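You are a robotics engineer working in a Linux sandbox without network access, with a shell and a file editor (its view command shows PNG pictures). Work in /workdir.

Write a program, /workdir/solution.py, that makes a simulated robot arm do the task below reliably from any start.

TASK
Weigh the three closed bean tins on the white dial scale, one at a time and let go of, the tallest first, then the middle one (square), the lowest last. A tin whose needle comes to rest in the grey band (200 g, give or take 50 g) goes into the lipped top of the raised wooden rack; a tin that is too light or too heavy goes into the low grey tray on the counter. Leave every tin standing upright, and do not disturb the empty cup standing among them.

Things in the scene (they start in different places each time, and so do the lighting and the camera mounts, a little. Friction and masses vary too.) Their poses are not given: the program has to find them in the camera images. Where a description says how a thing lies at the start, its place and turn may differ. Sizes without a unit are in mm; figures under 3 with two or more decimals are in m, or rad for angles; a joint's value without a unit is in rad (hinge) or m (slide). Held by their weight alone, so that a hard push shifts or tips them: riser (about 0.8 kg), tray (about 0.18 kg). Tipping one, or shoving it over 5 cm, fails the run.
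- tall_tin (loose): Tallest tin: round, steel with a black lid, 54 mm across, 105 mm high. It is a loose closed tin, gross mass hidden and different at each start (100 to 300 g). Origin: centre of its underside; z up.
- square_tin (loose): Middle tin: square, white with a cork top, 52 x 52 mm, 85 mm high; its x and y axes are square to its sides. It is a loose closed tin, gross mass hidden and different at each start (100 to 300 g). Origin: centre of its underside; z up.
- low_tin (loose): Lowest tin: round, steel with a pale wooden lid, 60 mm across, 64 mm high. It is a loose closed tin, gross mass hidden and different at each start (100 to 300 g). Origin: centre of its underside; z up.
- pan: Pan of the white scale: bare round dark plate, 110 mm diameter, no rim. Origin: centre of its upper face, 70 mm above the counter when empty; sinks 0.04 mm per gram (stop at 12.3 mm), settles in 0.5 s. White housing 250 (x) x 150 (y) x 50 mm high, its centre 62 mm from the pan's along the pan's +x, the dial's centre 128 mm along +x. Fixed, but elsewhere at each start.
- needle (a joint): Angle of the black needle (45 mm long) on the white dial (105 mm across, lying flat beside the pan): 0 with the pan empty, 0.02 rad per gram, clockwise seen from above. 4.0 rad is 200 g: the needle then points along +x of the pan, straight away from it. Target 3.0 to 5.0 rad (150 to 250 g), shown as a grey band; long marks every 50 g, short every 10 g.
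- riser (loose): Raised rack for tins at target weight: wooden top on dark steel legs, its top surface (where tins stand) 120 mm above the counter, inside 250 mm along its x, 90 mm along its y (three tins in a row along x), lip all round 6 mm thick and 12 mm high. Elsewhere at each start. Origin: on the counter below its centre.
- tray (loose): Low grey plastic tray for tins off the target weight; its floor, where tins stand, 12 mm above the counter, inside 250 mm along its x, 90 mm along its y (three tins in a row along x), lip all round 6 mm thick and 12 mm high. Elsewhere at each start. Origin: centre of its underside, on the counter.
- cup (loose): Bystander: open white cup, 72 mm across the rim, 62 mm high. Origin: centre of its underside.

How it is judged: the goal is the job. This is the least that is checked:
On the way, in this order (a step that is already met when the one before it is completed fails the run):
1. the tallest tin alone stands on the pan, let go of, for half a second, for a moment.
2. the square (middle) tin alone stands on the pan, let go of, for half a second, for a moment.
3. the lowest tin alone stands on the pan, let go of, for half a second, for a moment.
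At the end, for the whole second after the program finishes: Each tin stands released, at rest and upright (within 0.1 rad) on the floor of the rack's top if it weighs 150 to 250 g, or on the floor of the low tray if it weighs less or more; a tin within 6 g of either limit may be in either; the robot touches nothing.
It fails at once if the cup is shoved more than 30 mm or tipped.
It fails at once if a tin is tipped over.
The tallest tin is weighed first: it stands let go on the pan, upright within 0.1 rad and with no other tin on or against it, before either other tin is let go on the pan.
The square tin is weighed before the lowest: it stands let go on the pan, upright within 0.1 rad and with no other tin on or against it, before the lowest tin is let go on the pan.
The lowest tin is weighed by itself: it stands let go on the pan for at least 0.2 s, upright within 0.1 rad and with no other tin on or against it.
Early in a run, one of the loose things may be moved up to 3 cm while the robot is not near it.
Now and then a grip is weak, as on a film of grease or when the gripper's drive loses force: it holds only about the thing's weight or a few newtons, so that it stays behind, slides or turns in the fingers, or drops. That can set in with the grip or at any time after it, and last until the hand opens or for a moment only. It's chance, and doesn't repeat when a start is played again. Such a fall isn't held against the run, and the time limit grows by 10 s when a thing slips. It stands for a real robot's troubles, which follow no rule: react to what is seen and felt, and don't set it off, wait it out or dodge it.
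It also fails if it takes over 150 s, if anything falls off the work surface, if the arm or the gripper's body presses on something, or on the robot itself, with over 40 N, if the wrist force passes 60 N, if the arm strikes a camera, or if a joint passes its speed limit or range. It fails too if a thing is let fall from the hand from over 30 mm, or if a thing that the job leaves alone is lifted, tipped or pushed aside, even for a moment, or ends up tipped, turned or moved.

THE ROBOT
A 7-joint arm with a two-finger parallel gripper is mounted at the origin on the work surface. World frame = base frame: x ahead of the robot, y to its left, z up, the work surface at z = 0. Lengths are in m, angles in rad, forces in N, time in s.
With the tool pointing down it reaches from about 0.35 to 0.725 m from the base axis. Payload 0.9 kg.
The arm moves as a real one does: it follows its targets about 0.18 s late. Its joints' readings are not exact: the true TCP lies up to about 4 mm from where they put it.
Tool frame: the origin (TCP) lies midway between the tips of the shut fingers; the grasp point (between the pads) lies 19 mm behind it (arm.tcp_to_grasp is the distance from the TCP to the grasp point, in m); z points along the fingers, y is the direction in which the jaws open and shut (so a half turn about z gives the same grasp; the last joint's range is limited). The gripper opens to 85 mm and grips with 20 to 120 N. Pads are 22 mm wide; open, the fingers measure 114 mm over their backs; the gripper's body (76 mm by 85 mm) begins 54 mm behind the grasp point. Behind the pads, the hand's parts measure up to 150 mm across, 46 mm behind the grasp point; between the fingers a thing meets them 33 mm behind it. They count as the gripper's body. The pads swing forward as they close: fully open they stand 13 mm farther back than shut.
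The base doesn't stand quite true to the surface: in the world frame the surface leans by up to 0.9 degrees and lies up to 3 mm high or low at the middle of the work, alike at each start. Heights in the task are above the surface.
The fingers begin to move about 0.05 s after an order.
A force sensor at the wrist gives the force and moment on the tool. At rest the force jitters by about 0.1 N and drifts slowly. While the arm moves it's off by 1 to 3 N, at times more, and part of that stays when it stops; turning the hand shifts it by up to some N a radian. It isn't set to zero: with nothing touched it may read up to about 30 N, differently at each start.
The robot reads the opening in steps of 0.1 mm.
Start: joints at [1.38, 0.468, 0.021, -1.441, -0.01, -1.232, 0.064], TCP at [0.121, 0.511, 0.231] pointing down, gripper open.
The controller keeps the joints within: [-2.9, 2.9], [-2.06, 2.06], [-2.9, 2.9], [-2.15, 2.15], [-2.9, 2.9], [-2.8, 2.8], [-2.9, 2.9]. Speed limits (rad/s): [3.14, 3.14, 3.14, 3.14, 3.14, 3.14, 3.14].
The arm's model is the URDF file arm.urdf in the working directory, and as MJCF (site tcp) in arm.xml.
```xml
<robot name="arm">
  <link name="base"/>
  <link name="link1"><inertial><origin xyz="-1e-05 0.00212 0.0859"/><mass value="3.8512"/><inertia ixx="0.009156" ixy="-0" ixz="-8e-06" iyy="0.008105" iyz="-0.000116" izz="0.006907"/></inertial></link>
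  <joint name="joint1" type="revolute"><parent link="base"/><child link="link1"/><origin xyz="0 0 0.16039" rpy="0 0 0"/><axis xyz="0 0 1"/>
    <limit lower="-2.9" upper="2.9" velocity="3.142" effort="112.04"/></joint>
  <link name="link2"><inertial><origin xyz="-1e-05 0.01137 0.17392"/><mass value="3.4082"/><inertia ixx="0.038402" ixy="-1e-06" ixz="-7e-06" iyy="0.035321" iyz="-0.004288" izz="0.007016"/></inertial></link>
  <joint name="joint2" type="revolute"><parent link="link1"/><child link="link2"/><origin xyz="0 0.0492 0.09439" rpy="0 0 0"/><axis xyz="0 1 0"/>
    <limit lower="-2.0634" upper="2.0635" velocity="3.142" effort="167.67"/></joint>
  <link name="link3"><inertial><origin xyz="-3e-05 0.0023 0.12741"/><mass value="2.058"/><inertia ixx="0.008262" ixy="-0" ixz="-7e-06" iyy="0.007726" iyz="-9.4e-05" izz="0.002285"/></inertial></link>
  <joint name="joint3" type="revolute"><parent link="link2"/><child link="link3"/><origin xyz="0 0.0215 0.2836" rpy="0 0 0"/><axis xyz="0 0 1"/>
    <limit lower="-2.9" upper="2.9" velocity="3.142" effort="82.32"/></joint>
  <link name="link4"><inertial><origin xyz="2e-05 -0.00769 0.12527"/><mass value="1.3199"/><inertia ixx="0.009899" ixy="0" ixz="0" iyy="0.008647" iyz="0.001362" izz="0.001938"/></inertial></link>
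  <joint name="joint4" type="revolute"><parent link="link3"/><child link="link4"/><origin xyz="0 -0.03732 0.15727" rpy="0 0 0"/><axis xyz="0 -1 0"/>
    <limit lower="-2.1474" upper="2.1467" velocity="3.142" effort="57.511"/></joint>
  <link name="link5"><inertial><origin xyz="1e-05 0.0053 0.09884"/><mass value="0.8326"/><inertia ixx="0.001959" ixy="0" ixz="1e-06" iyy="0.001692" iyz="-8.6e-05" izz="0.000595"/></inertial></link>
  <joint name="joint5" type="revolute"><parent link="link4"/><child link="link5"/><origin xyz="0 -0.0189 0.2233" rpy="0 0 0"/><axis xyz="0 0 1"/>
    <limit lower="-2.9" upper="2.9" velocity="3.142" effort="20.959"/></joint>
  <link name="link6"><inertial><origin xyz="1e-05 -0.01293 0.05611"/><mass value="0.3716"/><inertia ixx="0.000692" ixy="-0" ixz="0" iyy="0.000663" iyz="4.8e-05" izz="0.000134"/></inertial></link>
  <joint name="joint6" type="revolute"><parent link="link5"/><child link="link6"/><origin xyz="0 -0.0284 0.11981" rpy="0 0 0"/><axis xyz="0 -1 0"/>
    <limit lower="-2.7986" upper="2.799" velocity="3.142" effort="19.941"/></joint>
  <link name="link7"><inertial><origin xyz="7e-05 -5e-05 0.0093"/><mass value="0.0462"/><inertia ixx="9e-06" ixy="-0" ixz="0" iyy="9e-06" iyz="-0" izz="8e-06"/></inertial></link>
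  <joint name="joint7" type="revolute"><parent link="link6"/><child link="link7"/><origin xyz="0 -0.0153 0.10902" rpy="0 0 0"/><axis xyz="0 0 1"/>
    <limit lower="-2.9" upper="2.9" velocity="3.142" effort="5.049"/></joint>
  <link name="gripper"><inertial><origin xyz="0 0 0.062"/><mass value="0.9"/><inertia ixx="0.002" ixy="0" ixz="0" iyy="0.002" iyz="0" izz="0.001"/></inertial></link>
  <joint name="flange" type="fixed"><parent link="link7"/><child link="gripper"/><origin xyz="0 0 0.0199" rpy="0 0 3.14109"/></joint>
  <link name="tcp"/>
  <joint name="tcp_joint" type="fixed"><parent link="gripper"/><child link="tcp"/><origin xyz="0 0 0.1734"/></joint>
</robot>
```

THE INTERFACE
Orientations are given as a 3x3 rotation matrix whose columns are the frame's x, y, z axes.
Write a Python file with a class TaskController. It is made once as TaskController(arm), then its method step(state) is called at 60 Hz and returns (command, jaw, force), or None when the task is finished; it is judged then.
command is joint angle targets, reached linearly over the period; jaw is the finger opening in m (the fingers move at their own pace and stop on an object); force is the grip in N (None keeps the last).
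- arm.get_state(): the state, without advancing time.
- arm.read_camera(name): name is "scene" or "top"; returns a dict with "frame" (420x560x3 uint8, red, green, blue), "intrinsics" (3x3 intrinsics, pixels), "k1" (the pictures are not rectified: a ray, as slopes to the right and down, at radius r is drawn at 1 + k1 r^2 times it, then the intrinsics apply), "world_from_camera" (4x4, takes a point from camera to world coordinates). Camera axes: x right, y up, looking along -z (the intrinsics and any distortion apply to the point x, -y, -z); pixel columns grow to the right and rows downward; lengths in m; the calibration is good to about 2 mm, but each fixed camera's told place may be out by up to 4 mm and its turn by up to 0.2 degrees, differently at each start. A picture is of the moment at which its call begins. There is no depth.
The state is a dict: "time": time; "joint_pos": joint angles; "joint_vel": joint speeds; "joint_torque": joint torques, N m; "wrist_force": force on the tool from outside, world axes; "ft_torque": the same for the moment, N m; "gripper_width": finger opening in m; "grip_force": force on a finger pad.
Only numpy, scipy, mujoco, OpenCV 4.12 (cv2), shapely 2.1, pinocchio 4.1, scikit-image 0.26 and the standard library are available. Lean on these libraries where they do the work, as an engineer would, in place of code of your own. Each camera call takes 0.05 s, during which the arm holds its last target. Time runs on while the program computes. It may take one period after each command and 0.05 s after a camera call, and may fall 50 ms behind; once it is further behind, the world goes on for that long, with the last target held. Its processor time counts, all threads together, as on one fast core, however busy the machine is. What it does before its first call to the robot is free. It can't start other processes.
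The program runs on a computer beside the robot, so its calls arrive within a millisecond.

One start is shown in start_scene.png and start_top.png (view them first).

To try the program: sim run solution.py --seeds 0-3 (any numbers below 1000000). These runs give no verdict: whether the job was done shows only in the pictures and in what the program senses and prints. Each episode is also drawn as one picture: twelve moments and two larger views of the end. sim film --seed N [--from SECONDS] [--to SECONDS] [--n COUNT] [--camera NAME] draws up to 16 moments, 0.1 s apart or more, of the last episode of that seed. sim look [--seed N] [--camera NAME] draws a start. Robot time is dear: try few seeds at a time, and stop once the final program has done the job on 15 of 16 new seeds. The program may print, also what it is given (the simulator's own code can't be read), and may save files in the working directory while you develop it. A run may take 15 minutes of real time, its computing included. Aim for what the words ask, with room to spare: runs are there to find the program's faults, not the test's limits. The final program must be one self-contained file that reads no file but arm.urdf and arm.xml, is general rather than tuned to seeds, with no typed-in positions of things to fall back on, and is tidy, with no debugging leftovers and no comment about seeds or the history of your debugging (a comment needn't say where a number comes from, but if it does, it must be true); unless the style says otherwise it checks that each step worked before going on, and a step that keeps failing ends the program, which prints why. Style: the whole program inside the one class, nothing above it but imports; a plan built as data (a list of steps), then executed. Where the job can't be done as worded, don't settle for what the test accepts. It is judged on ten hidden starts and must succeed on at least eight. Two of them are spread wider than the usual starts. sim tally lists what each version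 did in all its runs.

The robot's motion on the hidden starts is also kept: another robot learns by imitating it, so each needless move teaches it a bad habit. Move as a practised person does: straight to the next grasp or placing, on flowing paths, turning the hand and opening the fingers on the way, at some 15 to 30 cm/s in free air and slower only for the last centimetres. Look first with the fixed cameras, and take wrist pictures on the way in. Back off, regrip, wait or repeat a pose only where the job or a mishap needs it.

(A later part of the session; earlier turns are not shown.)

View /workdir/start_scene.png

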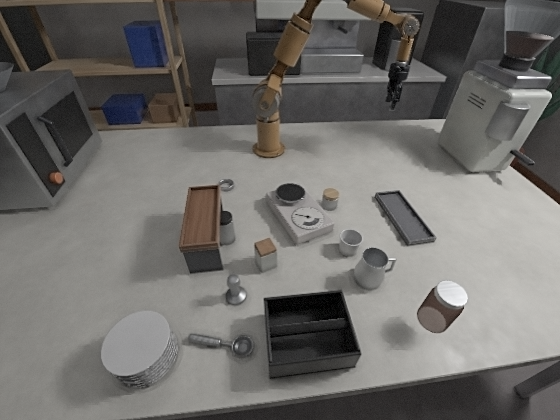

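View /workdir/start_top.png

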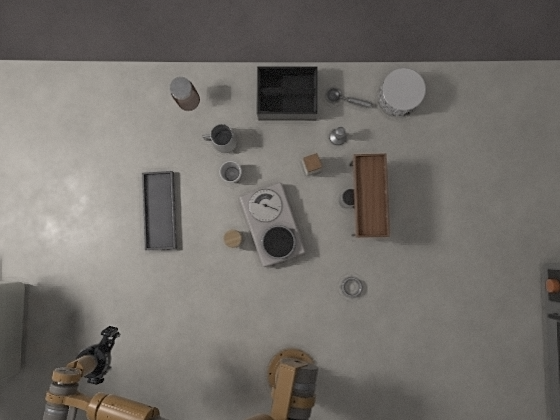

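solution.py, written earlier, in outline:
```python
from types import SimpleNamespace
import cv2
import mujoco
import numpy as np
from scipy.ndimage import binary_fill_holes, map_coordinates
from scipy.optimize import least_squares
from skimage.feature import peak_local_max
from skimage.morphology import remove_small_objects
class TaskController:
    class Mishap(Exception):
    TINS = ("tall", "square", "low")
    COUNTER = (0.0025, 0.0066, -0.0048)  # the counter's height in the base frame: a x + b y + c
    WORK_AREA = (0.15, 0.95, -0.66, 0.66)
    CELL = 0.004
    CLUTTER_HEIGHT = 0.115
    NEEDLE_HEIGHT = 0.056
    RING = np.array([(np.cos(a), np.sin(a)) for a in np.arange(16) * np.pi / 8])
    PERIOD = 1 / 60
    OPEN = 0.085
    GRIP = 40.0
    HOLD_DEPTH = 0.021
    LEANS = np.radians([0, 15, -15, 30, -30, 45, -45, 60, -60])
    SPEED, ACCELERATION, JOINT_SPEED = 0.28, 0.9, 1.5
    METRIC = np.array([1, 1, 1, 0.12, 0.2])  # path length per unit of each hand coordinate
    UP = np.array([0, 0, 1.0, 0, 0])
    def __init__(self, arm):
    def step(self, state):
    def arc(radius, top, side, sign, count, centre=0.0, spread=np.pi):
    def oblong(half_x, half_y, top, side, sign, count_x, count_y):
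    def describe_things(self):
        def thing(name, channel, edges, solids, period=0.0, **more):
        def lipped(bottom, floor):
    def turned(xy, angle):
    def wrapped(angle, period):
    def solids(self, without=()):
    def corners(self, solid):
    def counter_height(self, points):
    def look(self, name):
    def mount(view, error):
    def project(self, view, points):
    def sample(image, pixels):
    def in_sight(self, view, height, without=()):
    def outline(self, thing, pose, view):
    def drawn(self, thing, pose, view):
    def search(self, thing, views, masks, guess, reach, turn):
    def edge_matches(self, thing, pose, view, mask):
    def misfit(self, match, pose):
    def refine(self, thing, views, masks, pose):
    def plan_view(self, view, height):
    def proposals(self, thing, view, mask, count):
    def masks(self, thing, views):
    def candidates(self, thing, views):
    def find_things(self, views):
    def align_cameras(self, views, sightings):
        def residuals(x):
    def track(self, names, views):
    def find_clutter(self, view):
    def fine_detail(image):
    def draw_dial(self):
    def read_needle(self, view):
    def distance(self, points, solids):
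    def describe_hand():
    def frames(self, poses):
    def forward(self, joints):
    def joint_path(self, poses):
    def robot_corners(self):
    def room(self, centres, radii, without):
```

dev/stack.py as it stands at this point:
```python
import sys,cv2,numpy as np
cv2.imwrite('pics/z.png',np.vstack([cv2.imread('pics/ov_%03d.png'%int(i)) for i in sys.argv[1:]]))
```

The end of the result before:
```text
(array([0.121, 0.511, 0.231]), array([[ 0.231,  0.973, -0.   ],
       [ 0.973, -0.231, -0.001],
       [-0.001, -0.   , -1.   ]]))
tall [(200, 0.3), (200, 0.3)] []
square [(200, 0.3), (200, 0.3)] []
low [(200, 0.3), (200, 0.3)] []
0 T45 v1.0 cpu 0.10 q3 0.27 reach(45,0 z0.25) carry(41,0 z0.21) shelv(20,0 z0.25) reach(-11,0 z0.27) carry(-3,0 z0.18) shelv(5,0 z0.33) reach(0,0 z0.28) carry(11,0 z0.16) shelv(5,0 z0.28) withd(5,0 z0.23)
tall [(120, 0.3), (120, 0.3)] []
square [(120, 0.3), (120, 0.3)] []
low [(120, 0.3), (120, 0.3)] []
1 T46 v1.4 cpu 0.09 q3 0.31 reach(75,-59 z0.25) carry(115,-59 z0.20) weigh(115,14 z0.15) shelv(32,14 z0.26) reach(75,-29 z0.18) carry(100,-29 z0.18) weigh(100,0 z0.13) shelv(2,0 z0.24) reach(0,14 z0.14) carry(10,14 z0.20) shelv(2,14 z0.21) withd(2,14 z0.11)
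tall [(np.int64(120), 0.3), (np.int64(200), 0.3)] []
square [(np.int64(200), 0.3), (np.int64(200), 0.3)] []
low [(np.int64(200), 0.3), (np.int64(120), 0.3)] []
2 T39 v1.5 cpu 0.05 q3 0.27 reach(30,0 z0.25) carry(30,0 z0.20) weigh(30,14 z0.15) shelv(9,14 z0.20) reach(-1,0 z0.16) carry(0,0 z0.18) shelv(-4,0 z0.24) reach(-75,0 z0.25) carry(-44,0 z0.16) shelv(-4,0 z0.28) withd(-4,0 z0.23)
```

```bash
cd /workdir; time sim run dev/logged.py --seeds 1; ls -t pics | head -3
```

```text
seed 1: ran (43.22 s, 0.58 s of it while the program computed)
  peaks (forces smoothed over 0.04 s; joint_speed as a share of its limit): {'wrist_N': 30.08, 'joint_speed': 0.41}
  printed:
    tall [(265, np.float32(0.23747197)), (268, np.float32(0.3593988))] []
    square [(200, np.float32(0.2857704)), (200, np.float32(0.14513332))] []
    low [(200, np.float32(0.27310318)), (200, np.float32(0.1987544))] []
    log /workdir/logs/225768563.pkl
seed 1 drawn, picture: /workdir/pics/film_25_1.png
1 run
film_25_1.png
z.png
ov_023.png

real	0m58.402s
user	0m0.040s
sys	0m0.004s
```

View /workdir/pics/film_25_1.png

```bash
cd /workdir; cat > dev/plot.py <<'E'
import sys,pickle,glob,os,numpy as np,cv2
sys.path.insert(0,'.')
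from solution import TaskController as TC
np.set_printoptions(precision=3,suppress=True,linewidth=200)
def load(fn=None):
    fn=fn or max(glob.glob('logs/*.pkl'),key=os.path.getmtime)
    D=pickle.load(open(fn,'rb')); L=[l for l in D['log'] if l[1] is not None]; c=TC(None); o=type('o',(),{})
    o.t=np.array([l[0]['time'] for l in L]); o.q=np.array([l[0]['joint_pos'] for l in L]); o.qc=np.array([l[1][0] for l in L])
    o.F=np.array([l[0]['wrist_force'] for l in L]); o.M=np.array([l[0]['ft_torque'] for l in L]); o.w=np.array([l[0]['gripper_width'] for l in L]); o.g=np.array([l[0]['grip_force'] for l in L])
    o.p=np.array([c.forward(q)[0] for q in o.q]); o.pc=np.array([c.forward(q)[0] for q in o.qc]); o.doing=[l[2] for l in L]; o.D=D; o.c=c; o.hand=np.array([l[3] for l in L]); o.cpu=np.array([l[4] for l in L])
    o.v=np.linalg.norm(np.gradient(o.p,o.t,axis=0),axis=1)
    return o
def plot(o,a,b,out='pics/z.png'):
    s=(o.t>=a)&(o.t<=b); t=o.t[s]; W,H=1600,190; rows=[]
    for name,Y in (('z mm',np.c_[o.p[:,2],o.pc[:,2]]*1e3),('speed',o.v[:,None]),('F',o.F-o.F[0]),('M',o.M-o.M[0]),('width',o.w[:,None]*1e3),('grip',o.g[:,None])):
        Y=Y[s]; im=np.full((H,W,3),255,'uint8'); lo,hi=Y.min(),Y.max()+1e-9; X=(t-t[0])/(t[-1]-t[0])*(W-1)
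        for k in np.arange(np.ceil(t[0]),t[-1]): x=int((k-t[0])/(t[-1]-t[0])*(W-1)); cv2.line(im,(x,0),(x,H),(225,225,225)); cv2.putText(im,'%d'%k,(x,H-2),0,.35,(0,0,0))
        for k in range(Y.shape[1]): cv2.polylines(im,[np.c_[X,(H-12)-(Y[:,k]-lo)/(hi-lo)*(H-30)].astype('int32')],False,[(0,0,220),(0,160,0),(220,0,0)][k])
        cv2.putText(im,'%s %.2f..%.2f'%(name,lo,hi),(3,13),0,.5,(0,0,0)); cv2.line(im,(0,H-1),(W,H-1),0); rows.append(im)
    d=np.array(o.doing)[s]
    for k in np.nonzero(d[1:]!=d[:-1])[0]: cv2.putText(rows[4],d[k+1][:7],(int(X[k]),30+15*(k%5)),0,.4,(120,0,120))
    cv2.imwrite(out,np.vstack(rows))
if __name__=='__main__':
    o=load(sys.argv[3] if len(sys.argv)>3 else None); plot(o,float(sys.argv[1]),float(sys.argv[2]))
E
python dev/plot.py 0 45; cat > dev/t4.py <<'E'
from plot import *
from scipy.optimize import least_squares
from scipy.signal import lfilter
o=load(); T=np.arange(o.t[1],o.t[-1],1/600)
def sim(x,j):
    u=np.interp(T-x[0],o.t+1/60,o.qc[:,j]); u0=u[0]; u=u-u0
    for tau in x[1:]: a=np.exp(-1/600/abs(tau)); u=lfilter([1-a],[1,-a],u)
    return np.interp(o.t[2:],T,u+u0)
for j in range(7):
    f=least_squares(lambda x:sim(x,j)-o.q[2:,j],[.05,.05,.07],diff_step=1e-2); print(j,f.x,f.fun.std()*1e3)
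d=np.array(o.doing)
for k in np.nonzero(d[1:]!=d[:-1])[0]: print('%.2f'%o.t[k],d[k],(o.p[k]-o.pc[k])*1e3,o.F[k]-o.F[0],o.w[k],o.g[k])
k=np.nonzero(d=='grip')[0][0]; print(np.c_[o.t,o.w*1e3,o.g,o.F-o.F[0]][k:k+50:2])
k=np.nonzero(d=='let_go')[0][0]; print(np.c_[o.t,o.w*1e3,o.g,o.F-o.F[0],o.p[:,2]*1e3,o.pc[:,2]*1e3][k-60:k+30:3])
k=np.nonzero((d[1:]=='let_go')&(d[:-1]=='shelve'))[0][0]; print(np.c_[o.t,o.w*1e3,o.g,o.F-o.F[0],o.p[:,2]*1e3,o.pc[:,2]*1e3][k-50:k+30:2])
E
python dev/t4.py
```

View /workdir/pics/z.png

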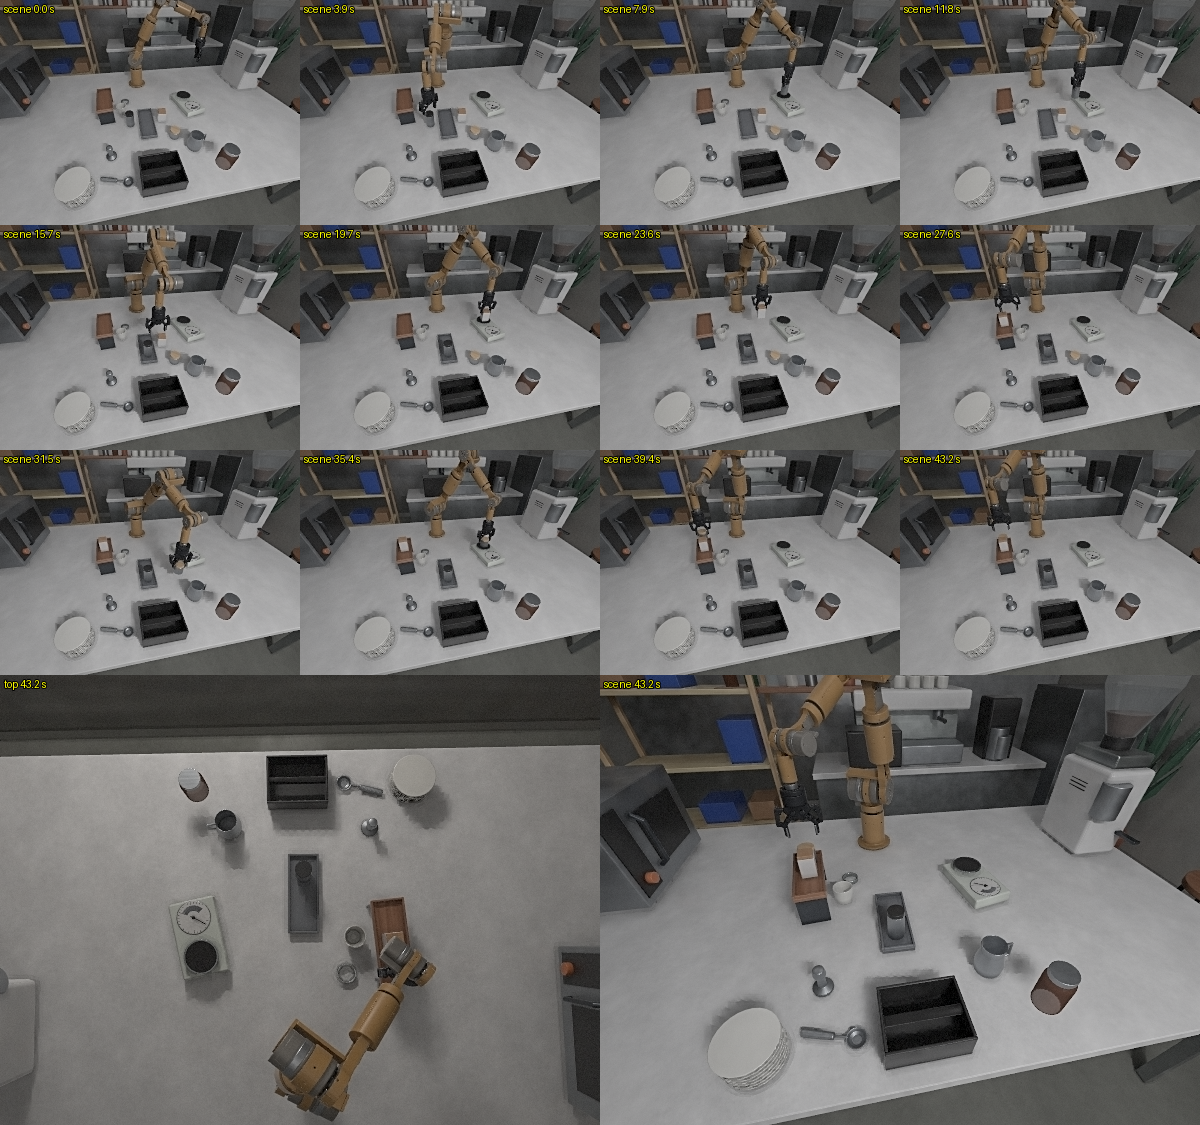

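```text
0 [0.088 0.    0.094] 1.692192373770972
1 [0.107 0.001 0.08 ] 1.765306590007585
2 [ 0.051 -0.044  0.098] 1.5177227925624424
3 [0.054 0.041 0.09 ] 1.6709855634549313
4 [0.076 0.    0.127] 1.1788521585203338
5 [0.076 0.    0.106] 1.2655244419087635
6 [0.035 0.042 0.1  ] 0.4382043505340768
0.00 survey [0. 0. 0.] [0. 0. 0.] 0.08535 0.0
4.37 reach [-0.06   0.158  1.857] [ 0.034 -0.101  0.565] 0.08504999999999999 0.0
5.17 grip [ 0.637 -0.226  0.591] [ 0.788  0.84  11.571] 0.053099999999999994 44.168386459350586
8.75 carry_to_pan [0.232 0.087 0.269] [-0.027  0.366 -0.431] 0.053099999999999994 43.050774335861206
9.35 let_go [ 0.179 -0.124  0.09 ] [-0.297 -0.029  0.176] 0.08504999999999999 0.0
9.95 weigh [ 0.08  -0.051  0.07 ] [-0.45   0.077  0.142] 0.08504999999999999 0.0
10.75 grip [ 0.06  -0.093 -0.125] [0.136 0.093 0.328] 0.05295 47.172570526599884
14.08 shelve [1.413 0.148 4.194] [-3.755  0.421 15.466] 0.05295 48.76029431819916
14.68 let_go [ 0.263  0.115 -0.039] [-0.427  0.047  0.021] 0.08504999999999999 0.0
16.58 reach [0.041 0.385 2.766] [-0.81   0.162 -0.516] 0.08504999999999999 0.0
17.40 grip [0.543 0.027 0.633] [-1.217  1.156 14.184] 0.0513 46.0820871591568
20.28 carry_to_pan [0.053 0.245 0.266] [-0.348  0.083  0.135] 0.0513 44.41101551055908
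20.90 let_go [-0.355  0.276 -0.031] [-0.34  -0.182 -0.022] 0.08504999999999999 0.0
21.50 weigh [-0.232  0.144 -0.033] [-0.66  -0.008  0.046] 0.08504999999999999 0.0
22.30 grip [-0.08   0.032 -0.03 ] [-0.409  0.156  0.142] 0.051149999999999994 49.64370846748352
26.10 shelve [ 1.21  -0.986  3.812] [-3.395  3.519 21.252] 0.051149999999999994 52.19732880592346
26.72 let_go [ 0.175 -0.147 -0.   ] [-0.187  0.111 -0.108] 0.08504999999999999 0.0
29.92 reach [ 0.17 -0.39  2.73] [-0.482 -0.666 -0.123] 0.08504999999999999 0.0
30.72 grip [ 0.669 -0.082  1.041] [-0.908  0.578 12.538] 0.058649999999999994 46.05179037898779
33.93 carry_to_pan [0.2   0.119 0.267] [-0.156 -0.013  0.544] 0.058649999999999994 44.74085429683328
34.55 let_go [-0.057 -0.016 -0.021] [-0.377  0.065  0.112] 0.08504999999999999 0.0
35.15 weigh [-0.057 -0.015 -0.021] [-0.142 -0.018  0.134] 0.08504999999999999 0.0
35.95 grip [-0.039  0.009 -0.019] [-0.551 -0.055  0.228] 0.058649999999999994 48.23034184042626
40.42 shelve [ 0.902 -1.19   3.748] [-4.465  5.269 29.497] 0.058649999999999994 51.42118848860264
41.03 let_go [ 0.195 -0.22   0.019] [-0.15  -0.095  0.274] 0.08504999999999999 0.0
[[ 4.383 85.05   0.    -0.245  0.338  0.108]
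 [ 4.417 85.05   0.    -0.114 -0.056  0.109]
 [ 4.45  83.55   0.    -0.37  -0.045 -0.132]
 [ 4.483 79.5    0.    -0.342  0.059  0.044]
 [ 4.517 75.     0.    -0.058 -0.002 -0.02 ]
 [ 4.55  70.5    0.    -0.111  0.014 -0.013]
 [ 4.583 65.85   0.    -0.185 -0.031  0.104]
 [ 4.617 61.05   2.422 -0.99   0.324  2.793]
 [ 4.65  56.1    0.257  0.596 -0.07   0.018]
 [ 4.683 53.1   43.125  2.926 -1.149  3.968]
 [ 4.717 53.1   44.241  1.099  0.905 12.877]
 [ 4.75  53.1   44.16   0.924  0.959 12.157]
 [ 4.783 53.1   44.172  0.907  0.845 11.47 ]
 [ 4.817 53.1   44.17   0.92   0.979 11.61 ]
 [ 4.85  53.1   44.168  0.98   0.858 11.651]
 [ 4.883 53.1   44.168  0.804  0.771 11.528]
 [ 4.917 53.1   44.168  1.007  0.805 11.58 ]
 [ 4.95  53.1   44.168  0.905  0.703 11.774]
 [ 4.983 53.1   44.169  0.697  0.56  11.771]
 [ 5.017 53.1   44.168  0.814  0.834 11.687]
 [ 5.05  53.1   44.168  0.816  0.803 11.769]
 [ 5.083 53.1   44.168  0.797  0.969 11.763]
 [ 5.117 53.1   44.169  0.954  0.791 11.841]
 [ 5.15  53.1   44.169  0.829  0.792 11.848]
 [ 5.183 53.1   44.169  0.804  0.876 11.832]]
[[  7.767  53.1    42.829  -0.117  -0.8    -1.932 148.542 139.477]
 [  7.817  53.1    42.828  -0.926   0.263  -1.518 145.694 138.126]
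 [  7.867  53.1    42.828  -0.655   0.142  -2.847 143.391 137.035]
 [  7.917  53.1    42.827  -0.772  -0.372  -2.273 141.482 135.945]
 [  7.967  53.1    42.827   0.353   0.184  -2.39  139.874 134.912]
 [  8.017  53.1    42.827  -0.282   0.431  -1.913 138.476 133.912]
 [  8.067  53.1    42.827  -0.681   0.846  -2.617 137.215 132.912]
 [  8.117  53.1    42.826  -0.053   0.214  -2.241 136.044 131.912]
 [  8.167  53.1    42.826   0.073  -0.034  -2.514 134.94  130.912]
 [  8.217  53.1    42.826   0.017   0.543  -3.049 133.885 129.912]
 [  8.267  53.1    42.893  -0.705   0.137  -1.153 132.913 128.912]
 [  8.317  53.1    42.901  -0.926  -0.146  -0.714 132.019 127.912]
 [  8.367  53.1    42.934  -0.889   0.     -0.056 131.079 126.912]
 [  8.417  53.1    42.967  -0.5     0.114   0.447 130.09  125.924]
 [  8.467  53.1    42.996  -0.518   0.147  -0.228 129.083 125.649]
 [  8.517  53.1    43.023  -1.037   0.347   0.358 128.082 125.649]
 [  8.567  53.1    43.037  -0.671   0.488  -0.12  127.219 125.649]
 [  8.617  53.1    43.044  -0.348   0.738  -0.359 126.606 125.649]
 [  8.667  53.1    43.047  -0.531   0.636  -0.372 126.227 125.649]
 [  8.717  53.1    43.05   -0.295   0.398  -0.548 126.008 125.649]
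 [  8.767  53.1    43.051  -0.001   0.255  -0.408 125.884 125.649]
 [  8.817  53.1    43.052  -0.217   0.201  -0.419 125.814 125.649]
 [  8.867  58.95    0.     -0.556  -0.068   0.289 125.741 125.649]
 [  8.917  66.15    0.     -0.491   0.17    0.062 125.735 125.649]
 [  8.967  73.05    0.     -0.278   0.012   0.236 125.737 125.649]
 [  9.017  79.8     0.     -0.276   0.093   0.103 125.737 125.649]
 [  9.067  84.6     0.     -0.398   0.221   0.278 125.74  125.649]
 [  9.117  85.05    0.     -0.268   0.041   0.239 125.737 125.649]
 [  9.167  85.05    0.     -0.439  -0.06    0.16  125.737 125.649]
 [  9.217  85.05    0.     -0.234   0.074   0.237 125.738 125.649]]
[[13.25  52.95  47.019  0.643  0.889 -2.554 93.584 84.153]
 [13.283 52.95  47.019  0.42   0.787 -2.798 91.687 83.371]
 [13.317 52.95  47.019  0.42   0.846 -2.854 90.016 82.591]
 [13.35  52.95  47.018  0.344 -0.073 -2.972 88.537 81.81 ]
 [13.383 52.95  47.018 -0.274  0.523 -3.06  87.225 81.077]
 [13.417 52.95  47.018 -0.429 -0.386 -2.846 86.057 80.41 ]
 [13.45  52.95  47.018 -0.437 -0.653 -2.408 84.994 79.743]
 [13.483 52.95  47.018 -0.629 -0.381 -2.491 84.019 79.077]
 [13.517 52.95  47.018 -0.193  0.124 -2.492 83.115 78.41 ]
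 [13.55  52.95  47.018 -0.232  0.241 -2.142 82.263 77.743]
 [13.583 52.95  47.018 -0.832 -0.156 -2.6   81.458 77.077]
 [13.617 52.95  47.018 -0.378 -0.174 -2.667 80.684 76.41 ]
 [13.65  52.95  47.018  0.227  0.023 -2.837 79.934 75.743]
 [13.683 52.95  47.018  0.236 -0.295 -2.809 79.197 75.077]
 [13.717 52.95  47.017 -0.562 -0.11  -2.863 78.474 74.41 ]
 [13.75  52.95  47.018  0.234 -0.08  -2.349 77.757 73.743]
 [13.783 52.95  48.288 -2.62   1.781 11.01  77.612 73.41 ]
 [13.817 52.95  48.287 -2.679  1.56  10.705 77.609 73.41 ]
 [13.85  52.95  48.356 -3.1    1.024 10.851 77.611 73.41 ]
 [13.883 52.95  48.478 -2.937  0.221 12.56  77.608 73.41 ]
 [13.917 52.95  48.709 -3.728  0.732 14.989 77.596 73.41 ]
 [13.95  52.95  48.733 -3.947  0.582 15.024 77.598 73.41 ]
 [13.983 52.95  48.737 -3.808  0.585 15.37  77.598 73.41 ]
 [14.017 52.95  48.749 -3.777  0.227 15.022 77.599 73.41 ]
 [14.05  52.95  48.756 -3.735  0.336 15.397 77.601 73.41 ]
 [14.083 52.95  48.76  -3.755  0.421 15.466 77.604 73.41 ]
 [14.117 52.95  48.764 -3.81   0.244 15.368 77.603 73.41 ]
 [14.15  52.95  48.768 -3.77   0.315 15.451 77.603 73.41 ]
 [14.183 56.55   0.     0.554 -0.138  0.761 76.873 73.41 ]
 [14.217 61.2    0.    -0.148 -0.336 -0.036 75.836 73.41 ]
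 [14.25  66.     0.    -0.285 -0.244  0.85  74.908 73.41 ]
 [14.283 70.65   0.    -0.495  0.054  0.29  74.205 73.41 ]
 [14.317 75.15   0.    -0.551  0.085 -0.11  73.75  73.41 ]
 [14.35  79.65   0.    -0.397 -0.043  0.062 73.501 73.41 ]
 [14.383 83.7    0.    -0.539 -0.09   0.282 73.395 73.41 ]
 [14.417 84.9    0.    -0.548  0.051 -0.177 73.37  73.41 ]
 [14.45  85.05   0.    -0.645  0.008  0.115 73.373 73.41 ]
 [14.483 85.05   0.    -0.523  0.173 -0.123 73.371 73.41 ]
 [14.517 85.05   0.    -0.463  0.092  0.045 73.373 73.41 ]
 [14.55  85.05   0.    -0.436  0.051 -0.012 73.372 73.41 ]]
```

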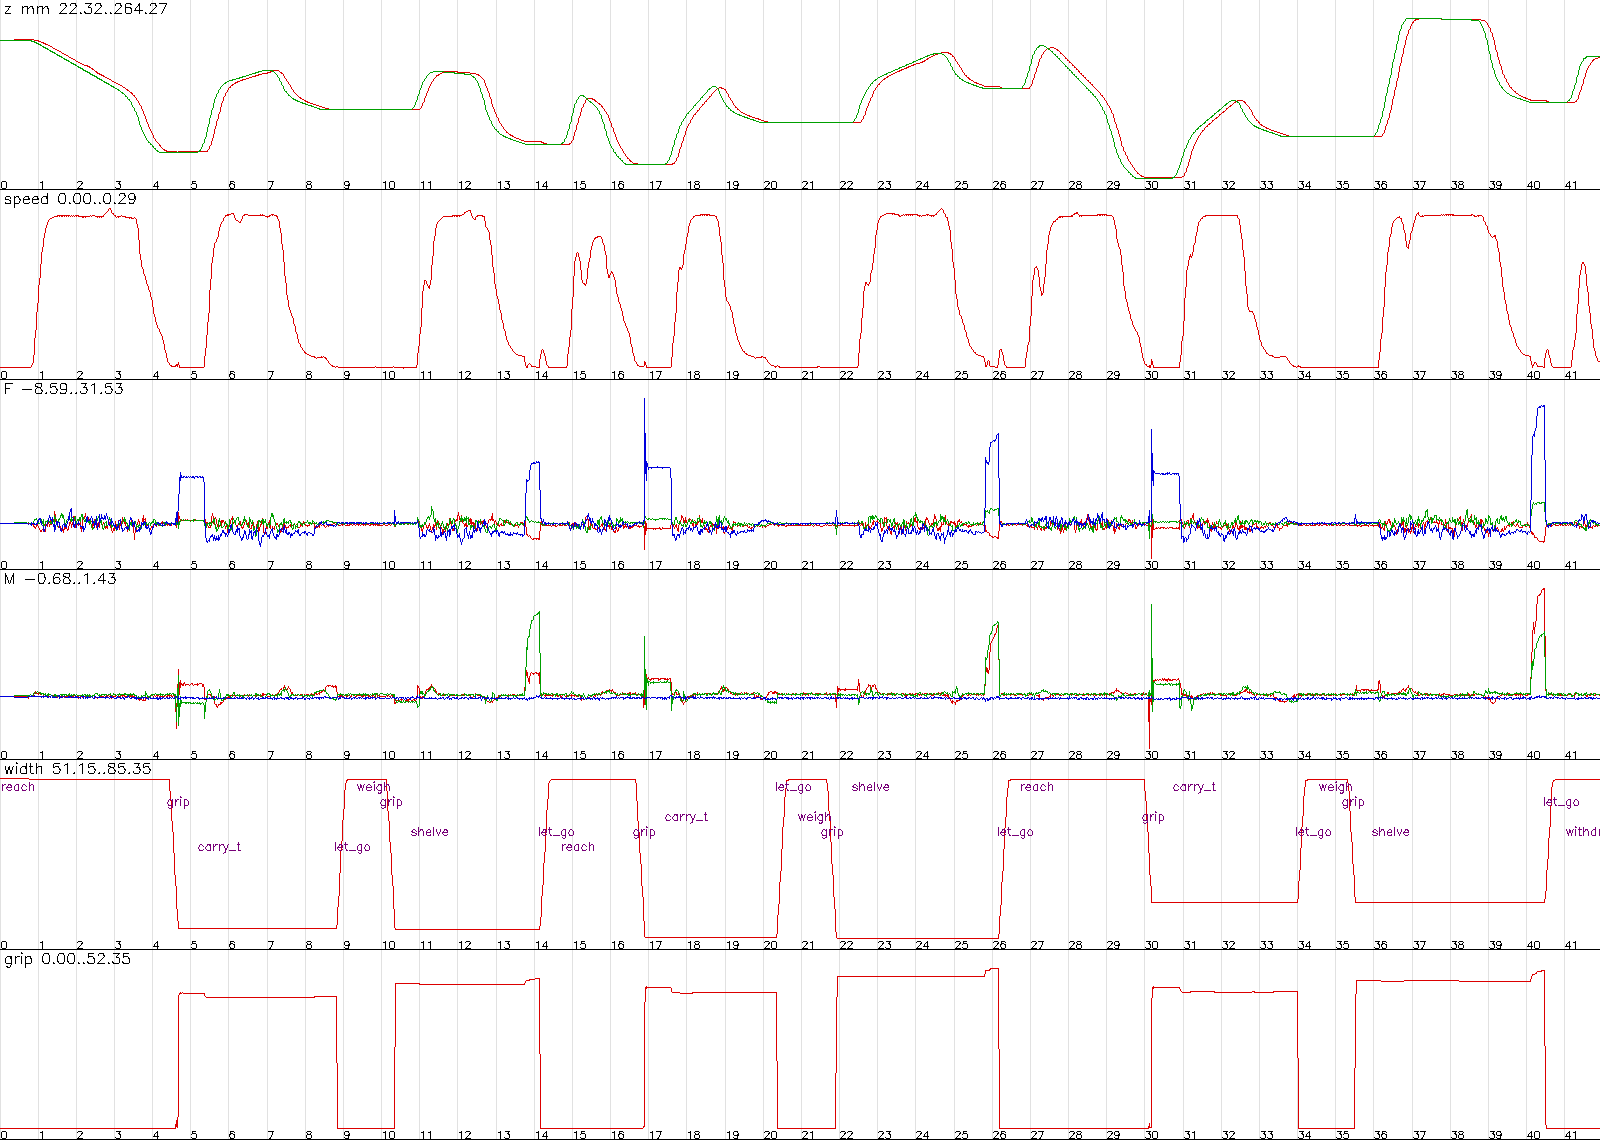

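```bash
cd /workdir; cat > dev/dial.py <<'E'
from plot import *
from types import SimpleNamespace as NS
def replay(D,k):
    st,doing,n,r=D['shots'][k]; c=TC.__new__(TC); c.__dict__.update(base.__dict__); c.arm=NS(read_camera=lambda n:r); c.state=st; c.mount_errors=D['errors']
    for nm,t in c.things.items(): t.pose,t.base=(D['poses'][nm] if nm in('scale','rack') else (None,0))
    return c,c.look(n)
base=TC(None)
if __name__=='__main__':
  rows=[]
  for fn in sys.argv[1:] or [max(glob.glob('logs/*.pkl'),key=os.path.getmtime)]:
    D=pickle.load(open(fn,'rb')); row=[]
    for k,s in enumerate(D['shots']):
        if s[1]!='weigh': continue
        c,v=replay(D,k); pose=c.things['scale'].pose
        flat=np.stack(np.meshgrid(np.arange(-130,130),-np.arange(-130,130)),-1)*.5e-3+(0.128,0)
        px=c.project(v,np.dstack([c.turned(flat,pose[2])+pose[:2],np.full((260,260),.056)]))
        im=cv2.remap(s[3]['frame'],px.astype('f'),None,cv2.INTER_CUBIC); m=c.sample(c.in_sight(v,.056),px)<.5; im[m,2]=200
        g,q=c.read_needle(v); a=4-.02*g; cv2.circle(im,(int(130+100*np.cos(a)),int(130-100*np.sin(a))),3,(255,0,0),-1)
        cv2.putText(im,'%s %d %.2f'%(s[2],g,q),(2,15),0,.5,(255,255,0)); row.append(im)
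    row=(row+[0*row[0]]*6)[:6]; rows.append(np.hstack(row))
  cv2.imwrite('pics/z.png',np.vstack(rows)[...,::-1])
E
python dev/dial.py
```

View /workdir/pics/z.png

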